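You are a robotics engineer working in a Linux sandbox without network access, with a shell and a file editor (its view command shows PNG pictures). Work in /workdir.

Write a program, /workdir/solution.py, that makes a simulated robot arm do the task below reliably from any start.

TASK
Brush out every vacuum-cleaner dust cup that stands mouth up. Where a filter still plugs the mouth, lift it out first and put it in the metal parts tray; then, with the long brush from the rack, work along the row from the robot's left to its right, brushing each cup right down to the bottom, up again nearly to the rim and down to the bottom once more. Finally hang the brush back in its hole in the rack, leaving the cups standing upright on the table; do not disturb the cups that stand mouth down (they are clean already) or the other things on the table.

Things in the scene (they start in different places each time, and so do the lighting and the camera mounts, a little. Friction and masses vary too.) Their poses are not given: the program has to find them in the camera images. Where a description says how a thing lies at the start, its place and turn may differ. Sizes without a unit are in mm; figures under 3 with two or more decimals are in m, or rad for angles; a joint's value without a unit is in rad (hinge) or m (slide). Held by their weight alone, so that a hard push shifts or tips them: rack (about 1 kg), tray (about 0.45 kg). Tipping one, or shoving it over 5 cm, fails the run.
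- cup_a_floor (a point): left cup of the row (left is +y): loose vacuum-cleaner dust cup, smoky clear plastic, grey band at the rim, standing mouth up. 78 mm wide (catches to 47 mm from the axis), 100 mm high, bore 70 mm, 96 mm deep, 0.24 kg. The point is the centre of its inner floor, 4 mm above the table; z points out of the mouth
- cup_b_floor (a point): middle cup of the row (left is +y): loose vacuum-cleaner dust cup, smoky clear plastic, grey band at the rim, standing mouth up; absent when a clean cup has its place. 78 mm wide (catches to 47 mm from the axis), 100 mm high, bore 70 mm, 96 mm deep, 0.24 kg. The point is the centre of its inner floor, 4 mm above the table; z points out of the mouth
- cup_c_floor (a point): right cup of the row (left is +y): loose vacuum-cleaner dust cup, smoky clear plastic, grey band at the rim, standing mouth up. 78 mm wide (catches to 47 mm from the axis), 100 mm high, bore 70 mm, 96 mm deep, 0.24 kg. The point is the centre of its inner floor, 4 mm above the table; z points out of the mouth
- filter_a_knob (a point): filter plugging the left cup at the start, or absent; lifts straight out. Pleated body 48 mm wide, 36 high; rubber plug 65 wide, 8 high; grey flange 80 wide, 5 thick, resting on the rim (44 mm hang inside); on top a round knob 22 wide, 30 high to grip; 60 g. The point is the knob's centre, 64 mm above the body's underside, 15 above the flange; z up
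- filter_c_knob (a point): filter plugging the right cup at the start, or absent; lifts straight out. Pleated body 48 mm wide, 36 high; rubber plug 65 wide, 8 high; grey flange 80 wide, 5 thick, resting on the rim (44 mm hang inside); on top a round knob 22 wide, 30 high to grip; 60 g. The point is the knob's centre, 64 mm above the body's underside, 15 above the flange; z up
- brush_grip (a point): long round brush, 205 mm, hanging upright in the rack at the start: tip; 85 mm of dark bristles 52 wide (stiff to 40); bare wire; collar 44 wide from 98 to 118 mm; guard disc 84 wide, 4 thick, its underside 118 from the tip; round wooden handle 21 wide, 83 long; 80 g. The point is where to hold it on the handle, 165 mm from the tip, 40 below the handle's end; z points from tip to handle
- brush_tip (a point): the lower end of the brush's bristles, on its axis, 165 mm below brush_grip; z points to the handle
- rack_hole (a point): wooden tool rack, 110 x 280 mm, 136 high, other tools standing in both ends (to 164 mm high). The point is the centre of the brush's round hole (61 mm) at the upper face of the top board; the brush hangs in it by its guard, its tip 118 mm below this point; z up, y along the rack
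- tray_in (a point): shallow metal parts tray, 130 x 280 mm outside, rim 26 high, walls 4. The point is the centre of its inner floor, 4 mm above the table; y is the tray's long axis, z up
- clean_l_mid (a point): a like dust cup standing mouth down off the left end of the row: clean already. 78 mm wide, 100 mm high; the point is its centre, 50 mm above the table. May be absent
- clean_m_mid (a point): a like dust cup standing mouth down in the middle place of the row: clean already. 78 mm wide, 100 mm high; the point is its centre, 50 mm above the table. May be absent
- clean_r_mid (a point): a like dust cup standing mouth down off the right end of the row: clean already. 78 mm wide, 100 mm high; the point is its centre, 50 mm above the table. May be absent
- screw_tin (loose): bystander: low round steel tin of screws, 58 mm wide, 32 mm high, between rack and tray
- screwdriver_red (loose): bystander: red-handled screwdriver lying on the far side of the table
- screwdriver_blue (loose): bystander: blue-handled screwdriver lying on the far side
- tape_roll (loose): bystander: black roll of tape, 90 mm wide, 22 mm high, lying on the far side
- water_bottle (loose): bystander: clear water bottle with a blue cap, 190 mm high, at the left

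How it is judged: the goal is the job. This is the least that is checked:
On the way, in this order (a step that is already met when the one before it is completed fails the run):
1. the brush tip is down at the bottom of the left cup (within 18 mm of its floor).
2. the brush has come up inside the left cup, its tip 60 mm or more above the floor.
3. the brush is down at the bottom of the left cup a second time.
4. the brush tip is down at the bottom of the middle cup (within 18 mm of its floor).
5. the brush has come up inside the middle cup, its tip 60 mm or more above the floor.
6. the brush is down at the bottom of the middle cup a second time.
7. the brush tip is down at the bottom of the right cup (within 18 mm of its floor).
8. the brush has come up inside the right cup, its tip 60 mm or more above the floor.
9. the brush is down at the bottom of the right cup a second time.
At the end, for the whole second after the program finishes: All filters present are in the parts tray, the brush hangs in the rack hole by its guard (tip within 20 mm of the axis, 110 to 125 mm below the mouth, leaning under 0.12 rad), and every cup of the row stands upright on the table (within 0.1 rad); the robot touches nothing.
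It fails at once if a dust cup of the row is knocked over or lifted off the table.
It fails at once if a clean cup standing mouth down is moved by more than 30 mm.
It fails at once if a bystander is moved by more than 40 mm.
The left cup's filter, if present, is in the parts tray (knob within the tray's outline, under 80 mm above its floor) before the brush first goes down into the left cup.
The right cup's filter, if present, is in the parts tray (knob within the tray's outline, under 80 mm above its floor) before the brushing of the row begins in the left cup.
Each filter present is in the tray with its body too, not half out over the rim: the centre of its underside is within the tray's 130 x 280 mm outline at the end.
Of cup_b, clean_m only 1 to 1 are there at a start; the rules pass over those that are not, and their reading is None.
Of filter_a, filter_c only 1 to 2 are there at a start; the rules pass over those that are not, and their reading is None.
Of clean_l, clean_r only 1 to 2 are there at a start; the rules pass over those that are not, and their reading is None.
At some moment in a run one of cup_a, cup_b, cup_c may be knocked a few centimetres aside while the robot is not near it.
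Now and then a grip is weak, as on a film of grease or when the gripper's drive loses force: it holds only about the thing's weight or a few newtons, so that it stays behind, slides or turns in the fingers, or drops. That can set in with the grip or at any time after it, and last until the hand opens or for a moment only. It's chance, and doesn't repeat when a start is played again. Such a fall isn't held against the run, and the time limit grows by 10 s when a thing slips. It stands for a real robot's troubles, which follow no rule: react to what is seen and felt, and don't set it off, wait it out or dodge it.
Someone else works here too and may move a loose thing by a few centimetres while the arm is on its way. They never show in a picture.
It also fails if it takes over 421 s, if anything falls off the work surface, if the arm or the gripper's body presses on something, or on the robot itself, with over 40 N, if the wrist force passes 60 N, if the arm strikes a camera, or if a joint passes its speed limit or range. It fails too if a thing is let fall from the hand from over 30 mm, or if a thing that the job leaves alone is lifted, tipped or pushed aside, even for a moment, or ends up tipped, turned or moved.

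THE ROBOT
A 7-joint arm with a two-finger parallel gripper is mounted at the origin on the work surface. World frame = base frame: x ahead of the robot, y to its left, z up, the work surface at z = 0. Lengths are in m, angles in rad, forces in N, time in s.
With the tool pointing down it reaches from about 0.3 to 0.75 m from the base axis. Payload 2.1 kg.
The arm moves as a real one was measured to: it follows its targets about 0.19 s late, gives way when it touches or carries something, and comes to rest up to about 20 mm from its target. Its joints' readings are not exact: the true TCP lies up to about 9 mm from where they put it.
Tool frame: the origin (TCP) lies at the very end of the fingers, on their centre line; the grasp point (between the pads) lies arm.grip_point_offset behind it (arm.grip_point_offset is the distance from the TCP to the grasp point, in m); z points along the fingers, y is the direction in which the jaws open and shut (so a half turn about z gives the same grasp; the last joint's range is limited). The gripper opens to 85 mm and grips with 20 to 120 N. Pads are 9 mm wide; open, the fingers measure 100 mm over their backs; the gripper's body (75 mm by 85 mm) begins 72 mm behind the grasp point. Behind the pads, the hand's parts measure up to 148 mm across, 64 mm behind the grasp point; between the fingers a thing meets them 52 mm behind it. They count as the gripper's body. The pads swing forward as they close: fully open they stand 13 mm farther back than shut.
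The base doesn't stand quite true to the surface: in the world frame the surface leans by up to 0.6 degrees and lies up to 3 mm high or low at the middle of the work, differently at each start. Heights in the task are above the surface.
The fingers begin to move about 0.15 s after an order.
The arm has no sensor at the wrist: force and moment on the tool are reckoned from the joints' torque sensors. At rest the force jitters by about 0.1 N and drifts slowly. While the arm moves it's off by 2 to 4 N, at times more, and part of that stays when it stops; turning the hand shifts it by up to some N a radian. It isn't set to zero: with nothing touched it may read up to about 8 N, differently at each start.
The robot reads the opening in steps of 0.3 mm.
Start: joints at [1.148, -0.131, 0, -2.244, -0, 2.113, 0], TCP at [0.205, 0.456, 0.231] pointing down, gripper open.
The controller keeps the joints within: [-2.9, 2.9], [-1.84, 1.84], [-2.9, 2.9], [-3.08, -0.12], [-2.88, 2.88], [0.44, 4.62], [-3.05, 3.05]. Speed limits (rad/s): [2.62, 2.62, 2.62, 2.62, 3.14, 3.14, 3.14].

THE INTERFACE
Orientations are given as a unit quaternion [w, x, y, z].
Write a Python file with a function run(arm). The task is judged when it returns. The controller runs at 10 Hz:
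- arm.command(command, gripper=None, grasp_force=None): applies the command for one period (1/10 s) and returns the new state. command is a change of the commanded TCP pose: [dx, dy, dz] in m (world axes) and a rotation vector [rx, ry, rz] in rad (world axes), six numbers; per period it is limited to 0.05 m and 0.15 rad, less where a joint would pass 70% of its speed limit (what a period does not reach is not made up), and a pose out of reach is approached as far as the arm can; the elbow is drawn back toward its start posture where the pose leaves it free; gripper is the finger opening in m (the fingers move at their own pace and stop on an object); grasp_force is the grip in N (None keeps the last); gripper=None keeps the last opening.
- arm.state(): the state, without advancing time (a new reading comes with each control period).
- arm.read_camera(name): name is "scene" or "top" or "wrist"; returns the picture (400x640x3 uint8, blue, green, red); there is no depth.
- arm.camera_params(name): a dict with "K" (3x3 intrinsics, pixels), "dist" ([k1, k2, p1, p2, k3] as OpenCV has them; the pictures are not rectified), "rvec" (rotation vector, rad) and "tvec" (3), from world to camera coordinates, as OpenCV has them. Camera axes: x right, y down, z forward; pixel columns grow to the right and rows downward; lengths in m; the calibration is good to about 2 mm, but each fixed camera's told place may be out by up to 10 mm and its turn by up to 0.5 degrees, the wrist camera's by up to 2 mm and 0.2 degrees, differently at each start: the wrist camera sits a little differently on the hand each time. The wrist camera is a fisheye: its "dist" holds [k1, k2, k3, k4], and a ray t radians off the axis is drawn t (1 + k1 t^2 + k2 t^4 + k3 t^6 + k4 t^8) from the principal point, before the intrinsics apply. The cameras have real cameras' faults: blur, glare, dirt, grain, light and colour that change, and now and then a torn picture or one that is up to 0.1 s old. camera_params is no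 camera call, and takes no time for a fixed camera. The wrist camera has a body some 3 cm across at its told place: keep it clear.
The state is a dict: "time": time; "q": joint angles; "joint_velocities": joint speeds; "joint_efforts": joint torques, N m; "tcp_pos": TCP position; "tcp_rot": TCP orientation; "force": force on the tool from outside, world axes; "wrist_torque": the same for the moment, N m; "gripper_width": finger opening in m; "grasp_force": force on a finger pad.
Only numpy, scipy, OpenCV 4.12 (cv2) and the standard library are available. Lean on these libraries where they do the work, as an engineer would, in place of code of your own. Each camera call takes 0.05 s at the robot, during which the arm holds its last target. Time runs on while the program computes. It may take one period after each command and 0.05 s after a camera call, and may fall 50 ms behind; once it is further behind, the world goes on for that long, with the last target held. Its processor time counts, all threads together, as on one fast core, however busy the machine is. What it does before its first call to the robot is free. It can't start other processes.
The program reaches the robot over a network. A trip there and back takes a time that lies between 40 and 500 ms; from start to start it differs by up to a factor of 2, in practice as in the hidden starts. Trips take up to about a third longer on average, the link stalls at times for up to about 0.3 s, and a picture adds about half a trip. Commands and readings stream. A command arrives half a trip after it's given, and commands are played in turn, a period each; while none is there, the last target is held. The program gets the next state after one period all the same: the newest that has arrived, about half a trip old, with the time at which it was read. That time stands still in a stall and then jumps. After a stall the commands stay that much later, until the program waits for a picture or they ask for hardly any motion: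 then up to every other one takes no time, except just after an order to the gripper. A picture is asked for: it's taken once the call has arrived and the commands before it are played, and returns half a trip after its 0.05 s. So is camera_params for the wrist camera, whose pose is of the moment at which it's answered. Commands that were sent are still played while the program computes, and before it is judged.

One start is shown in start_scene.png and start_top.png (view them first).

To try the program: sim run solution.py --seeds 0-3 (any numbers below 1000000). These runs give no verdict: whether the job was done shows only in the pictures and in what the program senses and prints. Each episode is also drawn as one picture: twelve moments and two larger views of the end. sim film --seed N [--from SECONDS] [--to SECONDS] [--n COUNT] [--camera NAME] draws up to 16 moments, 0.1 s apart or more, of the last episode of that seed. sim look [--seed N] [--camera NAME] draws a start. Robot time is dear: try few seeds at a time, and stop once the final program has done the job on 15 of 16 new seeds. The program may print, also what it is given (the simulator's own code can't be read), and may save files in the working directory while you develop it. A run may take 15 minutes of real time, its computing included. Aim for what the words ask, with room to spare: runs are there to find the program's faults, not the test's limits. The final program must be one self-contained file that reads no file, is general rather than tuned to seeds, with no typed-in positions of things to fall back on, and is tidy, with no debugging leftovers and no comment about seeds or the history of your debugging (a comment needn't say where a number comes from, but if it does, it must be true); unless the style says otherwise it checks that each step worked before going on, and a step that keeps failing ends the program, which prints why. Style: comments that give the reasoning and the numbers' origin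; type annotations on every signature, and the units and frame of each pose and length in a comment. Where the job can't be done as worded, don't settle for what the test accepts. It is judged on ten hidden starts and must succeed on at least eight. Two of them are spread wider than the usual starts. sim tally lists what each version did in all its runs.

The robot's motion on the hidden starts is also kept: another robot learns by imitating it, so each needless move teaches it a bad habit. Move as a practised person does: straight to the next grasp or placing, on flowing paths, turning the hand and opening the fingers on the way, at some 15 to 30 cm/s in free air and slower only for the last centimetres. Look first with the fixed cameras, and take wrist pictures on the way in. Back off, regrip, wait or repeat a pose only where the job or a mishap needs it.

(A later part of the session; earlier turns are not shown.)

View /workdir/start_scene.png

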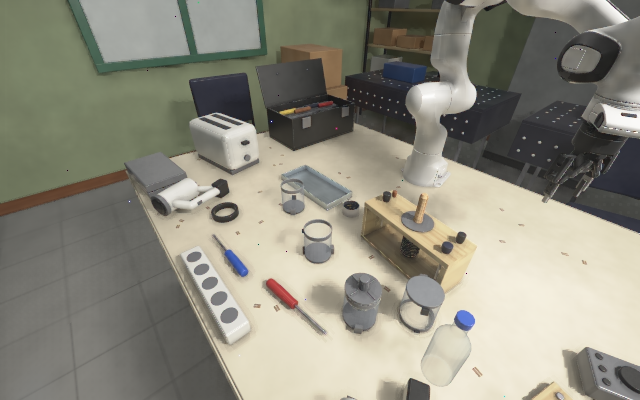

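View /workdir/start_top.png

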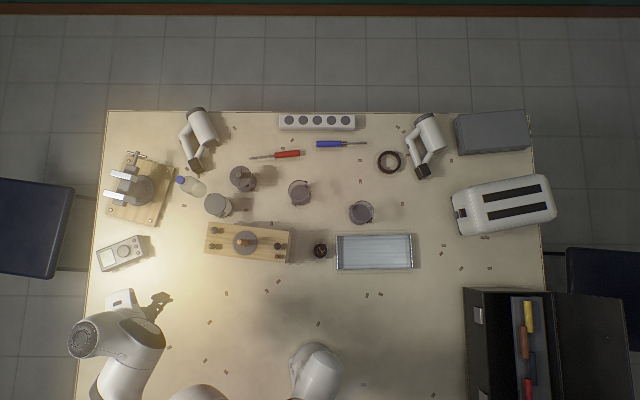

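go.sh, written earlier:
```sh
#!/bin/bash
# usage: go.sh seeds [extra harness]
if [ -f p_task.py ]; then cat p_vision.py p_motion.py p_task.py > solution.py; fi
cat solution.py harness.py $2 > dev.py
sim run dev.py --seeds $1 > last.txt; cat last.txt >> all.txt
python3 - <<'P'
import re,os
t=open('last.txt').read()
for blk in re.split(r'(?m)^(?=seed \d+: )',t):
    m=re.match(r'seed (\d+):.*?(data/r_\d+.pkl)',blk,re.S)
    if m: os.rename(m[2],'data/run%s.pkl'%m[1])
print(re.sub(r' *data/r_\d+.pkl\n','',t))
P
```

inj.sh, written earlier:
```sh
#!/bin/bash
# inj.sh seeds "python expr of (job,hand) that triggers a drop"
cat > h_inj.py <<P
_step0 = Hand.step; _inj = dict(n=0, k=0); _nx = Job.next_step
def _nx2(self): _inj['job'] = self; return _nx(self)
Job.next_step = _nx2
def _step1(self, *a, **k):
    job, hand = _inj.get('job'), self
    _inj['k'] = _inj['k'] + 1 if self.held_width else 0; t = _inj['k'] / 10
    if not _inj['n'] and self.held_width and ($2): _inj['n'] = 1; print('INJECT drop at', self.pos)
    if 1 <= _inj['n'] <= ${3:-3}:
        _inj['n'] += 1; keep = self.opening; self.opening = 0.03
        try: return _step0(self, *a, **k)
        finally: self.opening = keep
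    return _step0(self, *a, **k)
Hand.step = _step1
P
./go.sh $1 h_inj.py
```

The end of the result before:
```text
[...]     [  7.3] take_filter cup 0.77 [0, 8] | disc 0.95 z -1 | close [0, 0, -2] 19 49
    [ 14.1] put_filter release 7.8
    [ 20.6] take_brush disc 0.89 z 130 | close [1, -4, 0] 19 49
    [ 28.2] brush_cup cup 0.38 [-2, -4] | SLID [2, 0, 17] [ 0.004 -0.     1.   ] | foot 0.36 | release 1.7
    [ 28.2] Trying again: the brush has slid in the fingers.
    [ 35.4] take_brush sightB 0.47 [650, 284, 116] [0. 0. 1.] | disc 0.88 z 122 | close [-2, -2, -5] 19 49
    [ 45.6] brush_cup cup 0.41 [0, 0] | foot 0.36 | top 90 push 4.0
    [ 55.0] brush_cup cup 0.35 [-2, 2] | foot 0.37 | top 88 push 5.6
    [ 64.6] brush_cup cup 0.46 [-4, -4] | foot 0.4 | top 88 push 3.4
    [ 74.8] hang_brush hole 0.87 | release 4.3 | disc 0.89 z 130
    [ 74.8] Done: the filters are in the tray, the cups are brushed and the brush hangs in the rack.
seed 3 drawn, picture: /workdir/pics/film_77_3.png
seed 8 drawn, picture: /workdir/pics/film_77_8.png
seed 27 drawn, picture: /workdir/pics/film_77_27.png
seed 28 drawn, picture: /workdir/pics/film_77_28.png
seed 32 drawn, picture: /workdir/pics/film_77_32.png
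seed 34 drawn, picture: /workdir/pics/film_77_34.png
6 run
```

```bash
cd /workdir && cat -n solution.py | sed -n 1,480p
```

```bash
cd /workdir && cat -n solution.py | sed -n 480,800p
```

```bash
cd /workdir && cat -n solution.py | sed -n '800,$p'; cat harness.py go.sh inj.sh ed.py pv.py t2.py; ls . data; sim tally
```

```text
     1	"""Brush out the dust cups that stand mouth up.
     2	
     3	The fixed cameras give the layout (good to some 2 cm). On the way in to every grasp or insertion one wrist picture
     4	gives the last millimetres. The job runs as a loop over what is still to do, so that after a mishap (a knocked cup,
     5	a weak grip) it simply goes on from the state that it sees.
     6	
     7	Units and frames: lengths in m, angles in rad, forces in N, times in s. Points, directions and rotations are in the
     8	world (base) frame unless a comment says "tool frame" or "pixels". A thing's `base` is the point of the work
     9	surface under its axis or middle.
    10	"""
    11	from __future__ import annotations
    12	
    13	import itertools
    14	from collections import deque
    15	from dataclasses import dataclass
    16	from typing import Any, Callable, Sequence
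    17	
    18	import cv2
    19	import numpy as np
    20	from scipy import ndimage, optimize
    21	from scipy.spatial.transform import Rotation, Slerp
    22	
    23	Array = np.ndarray
    24	Leg = tuple[Array, float]  # where a stretch of the TCP's path ends (m), and its speed (m/s)
    25	
    26	cv2.setNumThreads(1)  # the time of all threads counts, so more of them gain nothing
    27	
    28	UP = np.array([0.0, 0.0, 1.0])
    29	FLAT = np.array([1.0, 1.0, 0.0])
    30	
    31	# Sizes from the task description (m).
    32	CUP_R, CUP_CATCH_R, CUP_H, CUP_FLOOR = 0.039, 0.047, 0.100, 0.004
    33	FLANGE_R, FLANGE_T, KNOB_R, KNOB_H, BODY_R, FILTER_BELOW = 0.040, 0.005, 0.011, 0.030, 0.024, 0.044
    34	GUARD_R, GUARD_T, BRISTLE_R, HANDLE_R = 0.042, 0.004, 0.026, 0.0105
    35	TIP_TO_GUARD, TIP_TO_GRIP, BRUSH_L = 0.118, 0.165, 0.205
    36	RACK_W, RACK_L, RACK_H, RACK_TOOLS_H, HOLE_R = 0.110, 0.280, 0.136, 0.164, 0.0305
    37	TRAY_W, TRAY_L, TRAY_FLOOR = 0.130, 0.280, 0.004
    38	# A filter is located by the centre of its flange and the brush by the centre of its guard (m).
    39	FLANGE_ON_CUP = CUP_H + FLANGE_T / 2
    40	FOOT_TO_FLANGE = FILTER_BELOW + FLANGE_T / 2
    41	GUARD_ON_RACK = RACK_H + GUARD_T / 2
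    42	GUARD_TO_TIP = TIP_TO_GUARD + GUARD_T / 2
    43	
    44	OPEN, PLUGGED, CLEAN = range(3)  # a cup is mouth up, mouth up with a filter, or mouth down
    45	
    46	
    47	class Setback(Exception):
    48	    """A step did not work. The job looks again and retries."""
    49	
    50	
    51	class Slipped(Setback):
    52	    """The fingers have closed on nothing where they held something."""
    53	
    54	
    55	class Blocked(Setback):
    56	    """A move was stopped by a force."""
    57	
    58	
    59	def apart(a: Array, b: Array) -> Any:
    60	    """Horizontal distance (m) between points or arrays of points."""
    61	    return np.linalg.norm((a - b)[..., :2], axis=-1)
    62	
    63	
    64	def tilt_to(axis: Array) -> Rotation:
    65	    """The smallest rotation that takes z to `axis`."""
    66	    return Rotation.align_vectors(axis, UP)[0]
    67	
    68	
    69	def ring(radius: float, z: float, count: int = 64) -> Array:
    70	    """Points (m) on a level circle about the z axis."""
    71	    angle = np.linspace(0, 2 * np.pi, count, endpoint=False)
    72	    return np.column_stack([radius * np.cos(angle), radius * np.sin(angle), np.full(count, z)])
    73	
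    74	
    75	# ----------------------------------------------------------------------------------------------------------------
    76	# Seeing: outlines
    77	# ----------------------------------------------------------------------------------------------------------------
    78	
    79	class View:
    80	    """One picture with its camera, as two layers: brightness and warmth (red over blue).
    81	
    82	    Both are logarithms, so that an edge has the same step in dim and in bright light. Warmth hardly changes in a
    83	    shadow, and it orders the materials: wood above the beige table, grey plastic and steel below it.
    84	    """
    85	
    86	    def __init__(self, image: Array, params: dict[str, Any], fisheye: bool = False) -> None:
    87	        self.K, self.dist, self.rvec, self.tvec = (
    88	            np.asarray(params[key], float) for key in ("K", "dist", "rvec", "tvec"))
    89	        self.lens = cv2.fisheye if fisheye else cv2
    90	        self.rot = Rotation.from_rotvec(self.rvec).as_matrix()  # world to camera
    91	        self.eye = -self.rot.T @ self.tvec  # the camera's place (m)
    92	        log = np.log(cv2.GaussianBlur(image.astype(np.float32), (0, 0), 0.6) + 12)  # + 12 calms the grain in black
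    93	        warmth = cv2.GaussianBlur(log[..., 2] - log[..., 0], (0, 0), 0.7)
    94	        self.layers = np.dstack([(log[..., 1] + log[..., 2]) / 2, warmth])
    95	        self.clear = np.ones(image.shape[:2], np.float32)  # 0 where the hand or its load is in the way
    96	
    97	    def project(self, points: Array) -> Array:
    98	        """Pixels of world points (m)."""
    99	        pixels = self.lens.projectPoints(points.reshape(-1, 1, 3), self.rvec, self.tvec, self.K, self.dist)[0]
   100	        return pixels.reshape(*points.shape[:-1], 2)
   101	
   102	    def sample(self, layer: Array, points: Array) -> Array:
   103	        """A layer's values at a rows x columns x 3 array of world points (m); 0 outside the picture."""
   104	        return cv2.remap(layer, self.project(points).astype(np.float32), None, cv2.INTER_LINEAR)
   105	
   106	    def hide(self, points: Array) -> None:
   107	        """Disregard what lies behind the convex hull of world points (m)."""
   108	        cv2.fillConvexPoly(self.clear, cv2.convexHull(self.project(points).astype(np.int32)), 0)
   109	
   110	    def slant(self, point: Array) -> float:
   111	        """Tangent of the angle from the vertical under which a point (m) is seen."""
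   112	        return float(apart(point, self.eye) / (self.eye[2] - point[2]))
   113	
   114	    def edges(self, corner: Array, shape: tuple[int, int], step: float) -> Array:
   115	        """Edge directions on a level grid that starts at `corner` (m), `step` m apart: y, x, layer, (dx, dy).
   116	
   117	        Their length saturates at 1, so a faint edge under a smudge on the lens counts as much as a strong one.
   118	        """
   119	        grid_to_camera = np.column_stack([self.rot[:, :2] * step, self.rot @ corner + self.tvec])
   120	        maps = self.lens.initUndistortRectifyMap(
   121	            self.K, self.dist, np.linalg.inv(grid_to_camera), np.eye(3), shape, cv2.CV_32FC1)
   122	        plan = cv2.remap(self.layers, *maps, cv2.INTER_LINEAR, borderMode=cv2.BORDER_REPLICATE)
   123	        plan = cv2.GaussianBlur(plan, (0, 0), 0.8)
   124	        slope = np.stack([cv2.Sobel(plan, -1, 1, 0), cv2.Sobel(plan, -1, 0, 1)], -1) / 8
   125	        size = np.linalg.norm(slope, axis=-1, keepdims=True)
   126	        grain = np.maximum(2 * np.median(size[::3, ::3], axis=(0, 1)), [[0.012], [0.004]])
   127	        clear = cv2.remap(self.clear, *maps, cv2.INTER_LINEAR)
   128	        return (slope / np.hypot(size, grain) * clear[..., None, None]).astype(np.float32)
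   129	
   130	
   131	@dataclass
   132	class Outline:
   133	    """A contour of a thing, with the step in brightness and warmth that is expected across it."""
   134	    points: Array  # m, from the point by which the thing is located
   135	    normals: Array  # outward
   136	    weights: tuple[float, float]  # of brightness and warmth; positive where the outside has more
   137	    either_way: bool = False  # the step may have either sign
   138	
   139	
   140	Model = Sequence[Outline]
   141	
   142	
   143	def circle(radius: float, z: float, weights: tuple[float, float], either_way: bool = False) -> Outline:
   144	    """A level circle (m)."""
   145	    return Outline(ring(radius, z), ring(1.0, 0.0), weights, either_way)
   146	
   147	
   148	def rectangle(width: float, length: float, z: float, yaw: float, weights: tuple[float, float]) -> Outline:
   149	    """A level rectangle (m) whose long sides are turned by `yaw` (rad) from the y axis."""
   150	    points, normals = [], []
   151	    for side in (-1, 1):
   152	        points += [(side * width / 2, y, z) for y in np.linspace(-0.48, 0.48, 40) * length]
   153	        points += [(x, side * length / 2, z) for x in np.linspace(-0.46, 0.46, 24) * width]
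   154	        normals += [(side, 0, 0)] * 40 + [(0, side, 0)] * 24
   155	    turn = Rotation.from_euler("z", yaw)
   156	    return Outline(turn.apply(points), turn.apply(normals), weights)
   157	
   158	
   159	# Each model's weights (squared where they go either way) add up to 1, so a perfect match scores 1. Of a cup only the
   160	# opaque floor and the band at the rim (37 to 40.5 mm from the axis, measured in wrist pictures) show well.
   161	OPEN_CUP = [circle(0.0405, 0.098, (0.25, 0.15)), circle(0.037, 0.098, (-0.2, -0.1)),
   162	            circle(CUP_R, CUP_FLOOR / 2, (0.15, 0.15))]
   163	COVERED_CUP = [circle(CUP_R, CUP_H, (0.3, 0.3)), circle(CUP_R, CUP_FLOOR / 2, (0.2, 0.2))]
   164	CUP_FOOT = [circle(CUP_R, CUP_FLOOR / 2, (0.4, 0.6))]
   165	FILTER_ON_CUP = [circle(FLANGE_R, FLANGE_ON_CUP, (0.5, 0.5))]
   166	LOOSE_FILTER = [circle(FLANGE_R, 0.0, (0.84, 0.0), either_way=True),  # perhaps grey on grey, in the tray
   167	                circle(KNOB_R, KNOB_H, (0.55, 0.0), either_way=True)]
   168	GUARD = [circle(GUARD_R, 0.0, (0.3, 0.7))]
   169	HOLE = [circle(HOLE_R, RACK_H, (1.0, 0.0), either_way=True)]  # wood on wood, lit differently at each start
   170	
   171	
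   172	def rack_outline(yaw: float) -> Model:
   173	    """The rack's top board, turned by `yaw` (rad)."""
   174	    return [rectangle(RACK_W, RACK_L, RACK_H, yaw, (0.0, -1.0))]
   175	
   176	
   177	def tray_outline(yaw: float) -> Model:
   178	    """The tray's wall just under its rim, turned by `yaw` (rad)."""
   179	    return [rectangle(TRAY_W, TRAY_L, 0.02, yaw, (0.25, 0.75))]
   180	
   181	
   182	def doubled(vectors: Array) -> Array:
   183	    """Plane vectors with their angles doubled, which makes opposite ones equal."""
   184	    x, y = vectors[..., 0], vectors[..., 1]
   185	    return np.stack([x * x - y * y, 2 * x * y], -1)
   186	
   187	
   188	class Search:
   189	    """Slides models over a level window of a view and scores how well the edges follow them."""
   190	
   191	    def __init__(self, view: View, centre: Array, reach: float | Array, step: float, size: float = 0.045) -> None:
   192	        """The window is `centre` +- `reach` in steps of `step`; models extend up to `size` from their middle (m)."""
   193	        self.view, self.step = view, step
   194	        self.margin = int(size / step) + 2
   195	        cells = np.round(np.broadcast_to(reach, 2) / step).astype(int)
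   196	        self.origin = centre - step * np.append(cells, 0)
   197	        self.shape = tuple((2 * (cells + self.margin) + 1).tolist())
   198	        self.planes: dict[float, Array] = {}  # edge fields by height
   199	
   200	    def _score(self, outline: Outline) -> Array:
   201	        """The outline's score at every place of the window."""
   202	        margin, z = self.margin, outline.points[0, 2]
   203	        if z not in self.planes:
   204	            corner = self.origin + [-margin * self.step, -margin * self.step, z]
   205	            self.planes[z] = self.view.edges(corner, self.shape, self.step)
   206	        edges = np.einsum("yxcd,c->yxd", self.planes[z], np.float32(outline.weights))
   207	        normals = outline.normals[:, :2]
   208	        if outline.either_way:
   209	            edges, normals = doubled(edges), doubled(normals)
   210	        kernel = np.zeros((2 * margin + 1, 2 * margin + 1, 2), np.float32)
   211	        column, row = (np.round(outline.points[:, :2] / self.step).astype(int) + margin).T
   212	        np.add.at(kernel, (row, column), normals / len(row))
   213	        return cv2.matchTemplate(edges, kernel, cv2.TM_CCORR)
   214	
   215	    def peaks(self, model: Model, count: int, gap: float) -> list[tuple[float, Array]]:
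   216	        """The `count` best (score, place in m), at least `gap` m apart."""
   217	        score = sum(self._score(outline) for outline in model)
   218	        cells = np.argwhere(score == ndimage.maximum_filter(score, 2 * int(gap / self.step) + 1))
   219	        cells = cells[np.argsort(-score[tuple(cells.T)])[:count]]
   220	        return [(float(score[row, column]), self.origin + self.step * np.array([column, row, 0]))
   221	                for row, column in cells]
   222	
   223	    def best(self, model: Model) -> tuple[float, Array]:
   224	        """The best (score, place in m)."""
   225	        return self.peaks(model, 1, self.step)[0]
   226	
   227	    def best_turned(self, model: Callable[[float], Model], yaws: Array) -> tuple[float, Array, float]:
   228	        """The best (score, place in m, yaw in rad) of a model that may be turned."""
   229	        found = [(*self.best(model(yaw)), yaw) for yaw in yaws]
   230	        return found[np.argmax([score for score, _, _ in found])]
   231	
   232	
   233	def snap(view: View, model: Model, start: Array, z_play: float) -> tuple[Array, float]:
   234	    """Fit a model to the edges within 4 mm of `start` (m), finer than a pixel.
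   235	
   236	    The height follows from the apparent size and may differ by up to `z_play` (m).
   237	    Returns the place (m) and the share of the visible contour that lies on an edge.
   238	    """
   239	    points = np.vstack([outline.points for outline in model])
   240	    normals = np.vstack([outline.normals for outline in model])
   241	    # Steps in warmth are about a third as high as those in brightness.
   242	    weights = np.vstack([np.tile(outline.weights, (len(outline.points), 1)) for outline in model]) * [1.0, 3.0]
   243	    scale = np.array([0.001, 0.001, z_play / 10])  # m per unit of the fitted shift
   244	    place, share = start, 0.0
   245	    for span in (0.004, 0.003):
   246	        offsets = np.linspace(-span, span, 17)
   247	        probes = place + points[:, None] + offsets[:, None] * normals[:, None]
   248	        profile = np.einsum("pkc,pc->pk", view.sample(view.layers, probes), weights)
   249	        seen = view.sample(view.clear, probes[:, [0, -1]]).min(axis=1) > 0.9
   250	        slope = np.gradient(profile, axis=1) * (1 - 0.3 * (offsets / span) ** 2)  # of two edges, prefer the nearer
   251	        peak = slope[:, 1:-1].argmax(axis=1) + 1
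   252	        left, mid, right = (slope[np.arange(len(peak)), peak + k] for k in (-1, 0, 1))
   253	        good = seen & (mid >= np.maximum(left, right)) & (mid > max(0.15 * np.percentile(mid, 80), 0))
   254	        if good.sum() < 12:
   255	            return start, 0.0
   256	        found = offsets[peak] + (offsets[1] - offsets[0]) * 0.5 * (left - right) / (left - 2 * mid + right - 1e-9)
   257	        rays = (place + points + found[:, None] * normals - view.eye)[good]
   258	
   259	        def misfit(shift: Array) -> Array:
   260	            """Each edge's miss in units of 0.6 mm (half a pixel), and a weak pull to the expected height."""
   261	            contour = start + shift * scale + points[good]
   262	            hits = view.eye + rays * ((contour[:, 2] - view.eye[2]) / rays[:, 2])[:, None]
   263	            return np.append(np.sum((hits - contour) * normals[good], axis=1) / 0.0006, 0.2 * shift[2])
   264	
   265	        fit = optimize.least_squares(misfit, np.zeros(3), loss="cauchy", bounds=(-10, 10), max_nfev=15)
   266	        place = start + fit.x * scale
   267	        share = float(np.sum(np.abs(fit.fun[:-1]) < 2.0) / max(seen.sum(), len(seen) / 3))
   268	    return place, share
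   269	
   270	
   271	def snap_disc(view: View, model: Model, start: Array) -> tuple[Array, float]:
   272	    """As `snap` with a free height, tried from around `start` (m) too if a shadow's edge has misled it."""
   273	    place, share = snap(view, model, start, 0.012)
   274	    for shift in ring(0.004, 0.0, 4) if share < 0.7 else ():
   275	        other, other_share = snap(view, model, start + shift, 0.012)
   276	        if other_share > share:
   277	            place, share = other, other_share
   278	    return place, share
   279	
   280	
   281	# ----------------------------------------------------------------------------------------------------------------
   282	# Seeing: painted likenesses, to tell the kinds of cup apart and to find what has fallen
   283	# ----------------------------------------------------------------------------------------------------------------
   284	
   285	# Brightness and warmth against the table, roughly as they appear in wrist pictures.
   286	GREY, BLACK, PAPER, WOOD = np.array([[-0.55, -0.17], [-1.7, -0.08], [-0.15, -0.04], [-0.2, 0.3]])
   287	Part = tuple[float, float, float, Array]  # a cylinder: radius, from, to along the axis (m), and its colour
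   288	FILTER_PARTS: list[Part] = [
   289	    (BODY_R, -FOOT_TO_FLANGE, -0.0105, PAPER),
   290	    (0.0325, -0.0105, -FLANGE_T / 2, BLACK),  # the rubber plug
   291	    (FLANGE_R, -FLANGE_T / 2, -0.002, GREY * [2.2, 1]),  # the flange's underside is in shade
   292	    (FLANGE_R, -0.002, FLANGE_T / 2, GREY),
   293	    (KNOB_R + 0.002, FLANGE_T / 2, KNOB_H, GREY * [1.35, 1]),  # and so is the knob's side
   294	    (KNOB_R, KNOB_H, KNOB_H + FLANGE_T / 2, GREY)]
   295	BRUSH_PARTS: list[Part] = [
   296	    (GUARD_R, -GUARD_T / 2, GUARD_T / 2, GREY),
   297	    (HANDLE_R, GUARD_T / 2, BRUSH_L - GUARD_TO_TIP, WOOD)]
   298	
   299	
   300	class Sketch:
   301	    """The patch of a view about a thing, in which paintings of the thing are compared with the picture."""
   302	    FINE = 3  # painted this much finer than the picture, for smooth edges
   303	
   304	    def __init__(self, view: View, origin: Array, bounds: Array, slack: float) -> None:
   305	        """The thing lies within the points `bounds` about `origin`, which may be off by `slack` (all m)."""
   306	        self.view, self.origin = view, origin
   307	        pixels = view.project(origin + bounds)
   308	        self.corner = np.floor(pixels.min(axis=0)).astype(int) - 1  # pixels
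   309	        self.size = np.ceil(pixels.max(axis=0)).astype(int) + 2 - self.corner  # pixels
   310	        per_metre = view.K[0, 0] / np.linalg.norm(view.eye - origin)
   311	        self.play = int(slack * per_metre + 1)  # pixels
   312	        self.coarse = max(2.0, 0.012 * per_metre)  # pixels; wider changes are put down to the lighting
   313	        self.visible = view.sample(view.clear, (origin + bounds)[None]).mean() > 0.6
   314	        if self.visible:
   315	            window = tuple((self.size + 2 * self.play).tolist())
   316	            middle = tuple((self.corner + (self.size - 1) / 2).tolist())
   317	            clear = cv2.getRectSubPix(view.clear, window, middle)
   318	            self.patches = [self._detail(cv2.getRectSubPix(layer, window, middle)) * clear
   319	                            for layer in cv2.split(view.layers)]
   320	
   321	    def _detail(self, layer: Array) -> Array:
   322	        """A layer without its slow changes."""
   323	        return layer - cv2.GaussianBlur(layer, (0, 0), self.coarse)
   324	
   325	    def blank(self) -> Array:
   326	        """A painting of the bare table."""
   327	        return np.zeros((*self.size[::-1] * self.FINE, 2), np.float32)
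   328	
   329	    def solid(self, radius: float, low: float, high: float, tilt: Rotation = Rotation.identity()) -> Array:
   330	        """The mask of a cylinder (m) on the thing's axis."""
   331	        points = self.origin + tilt.apply(np.vstack([ring(radius, low, 32), ring(radius, high, 32)]))
   332	        pixels = np.round((self.view.project(points) - self.corner + 0.5) * self.FINE - 0.5).astype(np.int32)
   333	        return cv2.fillConvexPoly(np.zeros(self.size[::-1] * self.FINE, np.uint8), cv2.convexHull(pixels), 1) > 0
   334	
   335	    def correlation(self, layers: list[Array]) -> Array:
   336	        """The match (up to 1) at each shift, whatever the contrast: a smudge on the lens does not spoil it."""
   337	        return np.mean([
   338	            cv2.matchTemplate(patch, self._detail(cv2.GaussianBlur(layer, (0, 0), blur)), cv2.TM_CCOEFF_NORMED)
   339	            for patch, layer, blur in zip(self.patches, layers, (0.8, 1.2))], axis=0)
   340	
   341	    def agreement(self, layers: list[Array]) -> Array:
   342	        """The match (up to 1) at each shift if the contrast must be right too, which is stricter among clutter."""
   343	        mask = cv2.dilate(np.float32(layers[0] != 0), np.ones((5, 5)))
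   344	        gains = np.float32([1, 2])  # warmth varies less than brightness
   345	        painted = self._detail(cv2.GaussianBlur(np.dstack(layers), (0, 0), 1.2)) * gains * mask[..., None]
   346	        seen = cv2.GaussianBlur(np.dstack(self.patches), (0, 0), 0.9) * gains  # blurs the pleats away
   347	        energy = cv2.matchTemplate(np.sum(seen ** 2, axis=2), mask, cv2.TM_CCORR) + np.sum(painted ** 2)
   348	        return 2 * cv2.matchTemplate(seen, painted, cv2.TM_CCORR) / energy
   349	
   350	    def compare(self, painting: Array, strict: bool = False) -> tuple[float, Array]:
   351	        """The painting's best match with the picture, and the thing's place (m) that goes with it."""
   352	        layers = cv2.split(cv2.resize(painting, tuple(self.size.tolist()), interpolation=cv2.INTER_AREA))
   353	        _, score, _, peak = cv2.minMaxLoc(self.agreement(layers) if strict else self.correlation(layers))
   354	        here, *ahead = self.view.project(self.origin + 0.01 * np.array([[0, 0, 0], [1, 0, 0], [0, 1, 0]]))
   355	        shift = 0.01 * np.linalg.solve(np.transpose(ahead - here), np.subtract(peak, self.play))
   356	        return score, self.origin + np.append(shift, 0)
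   357	
   358	
   359	def cup_likeness(view: View, base: Array, slack: float) -> Array:
   360	    """How much the picture at `base` +- `slack` (m) is like an open, a plugged and a clean cup; zeros if hidden."""
   361	    sketch = Sketch(view, base, np.vstack([ring(0.046, 0, 12), ring(0.046, 0.11, 12)]), slack)
   362	    if not sketch.visible:
   363	        return np.zeros(3)
   364	    solid = sketch.solid
   365	
   366	    def band(low: float, high: float) -> Array:
   367	        """The mask of the rim's band between two heights (m)."""
   368	        return solid(0.0397, low, high) & ~(solid(0.0365, low, low) & solid(0.0365, high, high))
   369	
   370	    mouth_up = sketch.blank()
   371	    mouth_up[solid(CUP_R, 0, CUP_H)] = 0.2 * GREY
   372	    clean = mouth_up.copy()
   373	    clean[band(0, 0.01) | solid(CUP_R, CUP_H - CUP_FLOOR, CUP_H)] = GREY
   374	    mouth_up[band(CUP_H - 0.01, CUP_H) | solid(CUP_R, 0, CUP_FLOOR)] = GREY
   375	    plugged = mouth_up.copy()
   376	    plugged[solid(BODY_R, CUP_H - FILTER_BELOW, CUP_H)] = 0.8 * GREY
   377	    plugged[solid(FLANGE_R, CUP_H - 0.01, CUP_H)] = GREY
   378	    for radius, low, high, colour in FILTER_PARTS[3:]:
   379	        plugged[solid(radius, FLANGE_ON_CUP + low, FLANGE_ON_CUP + high)] = colour
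   380	    return np.array([sketch.compare(painting)[0] for painting in (mouth_up, plugged, clean)])
   381	
   382	
   383	def openness(likeness: Array) -> float:
   384	    """The evidence in a likeness that the cup is open (positive) or covered (negative)."""
   385	    return float(likeness[OPEN] - max(likeness[PLUGGED], likeness[CLEAN]))
   386	
   387	
   388	@dataclass
   389	class Sighting:
   390	    """A pose in which a filter or the brush may be."""
   391	    score: float
   392	    centre: Array  # of the flange or guard (m)
   393	    axis: Array  # unit vector toward the knob or handle
   394	
   395	
   396	def sight(view: View, parts: Sequence[Part], centre: Array, axes: Array, slack: float, strict: bool) -> Sighting:
   397	    """The best match of a turned thing within `slack` of `centre` (m), with its axis along one of `axes`."""
   398	    best = Sighting(0.0, centre, UP)
   399	    for axis in axes:
   400	        tilt = tilt_to(axis)
   401	        bounds = np.vstack([ring(radius + 0.008, z, 12) for radius, *ends, _ in parts for z in ends])
   402	        sketch = Sketch(view, centre, tilt.apply(bounds), slack)
   403	        if not sketch.visible:
   404	            continue
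   405	        painting = sketch.blank()
   406	        for radius, low, high, colour in parts if axis @ (view.eye - centre) > 0 else parts[::-1]:  # far ones first
   407	            painting[sketch.solid(radius, low, high, tilt)] = colour
   408	        score, place = sketch.compare(painting, strict)
   409	        if score > best.score:
   410	            best = Sighting(score, place, axis)
   411	    return best
   412	
   413	
   414	def cone(lean: float, count: int) -> Array:
   415	    """Unit vectors all round that lean by `lean` (rad) from the vertical."""
   416	    return ring(np.sin(lean), np.cos(lean), count)
   417	
   418	
   419	# How a fallen filter lies, worked out from its sizes: (lean of its axis in rad, height of the flange's centre in m).
   420	# It rests on the edges of body and flange, or on those of flange and knob.
   421	FILTER_LIES = ((np.radians(70), 0.0385), (np.radians(134), 0.0305))
   422	
   423	
   424	def sight_filter(view: View, around: Array, slack: float, turns: int) -> list[Sighting]:
   425	    """For each way to rest, the best match of a loose filter on a floor within `slack` of its point `around` (m)."""
   426	    standing = Search(view, around + FOOT_TO_FLANGE * UP, slack, 0.002).best(LOOSE_FILTER)
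   427	    return [Sighting(*standing, UP)] + [sight(view, FILTER_PARTS, around + height * UP, cone(lean, turns), slack, True)
   428	                                        for lean, height in FILTER_LIES]
   429	
   430	
   431	# ----------------------------------------------------------------------------------------------------------------
   432	# The layout
   433	# ----------------------------------------------------------------------------------------------------------------
   434	
   435	@dataclass(eq=False)
   436	class Cup:
   437	    """What is believed about one dust cup."""
   438	    base: Array  # m
   439	    cover: int  # what it is if not open: PLUGGED at the row's ends, CLEAN elsewhere
   440	    openness: float  # evidence summed over all pictures; infinite where there is no doubt
   441	    brushed: bool = False
   442	    missed_at: Array | None = None  # its base (m) when the brush last seemed to have missed it
   443	
   444	    @property
   445	    def kind(self) -> int:
   446	        """OPEN, PLUGGED or CLEAN."""
   447	        return OPEN if self.openness > 0 else self.cover
   448	
   449	
   450	@dataclass(eq=False)
   451	class Box:
   452	    """The rack or the tray."""
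   453	    base: Array  # m
   454	    yaw: float  # of its long axis from the y axis (rad)
   455	    size: tuple[float, float]  # width and length (m)
   456	
   457	    def local(self, points: Array) -> Array:
   458	        """World points in the box's frame (m)."""
   459	        return Rotation.from_euler("z", -self.yaw).apply(points - self.base)
   460	
   461	    def world(self, points: Array) -> Array:
   462	        """Points of the box's frame in the world (m)."""
   463	        return self.base + Rotation.from_euler("z", self.yaw).apply(points)
   464	
   465	    def outward(self, points: Array) -> Array:
   466	        """The level vector (m) from the nearest point of the footprint to each point; zero inside."""
   467	        half = np.append(self.size, np.inf) / 2
   468	        return (points - self.world(np.clip(self.local(points), -half, half))) * FLAT
   469	
   470	    def distance(self, points: Array) -> Any:
   471	        """Horizontal distance (m) of points from the footprint."""
   472	        return np.linalg.norm(self.outward(points), axis=-1)
   473	
   474	
   475	# The rows that the task allows, from left to right: one or two clean cups off the ends, one or two filters.
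   476	ROWS = [left + (a, b, c) + right
   477	        for left, right in (((CLEAN,), ()), ((), (CLEAN,)), ((CLEAN,), (CLEAN,)))
   478	        for a, c in ((PLUGGED, OPEN), (OPEN, PLUGGED), (PLUGGED, PLUGGED))
   479	        for b in (OPEN, CLEAN)]
   480	# The part of the bench that is searched: the arm's reach ahead of it and some more (centre, half sizes; m).
```

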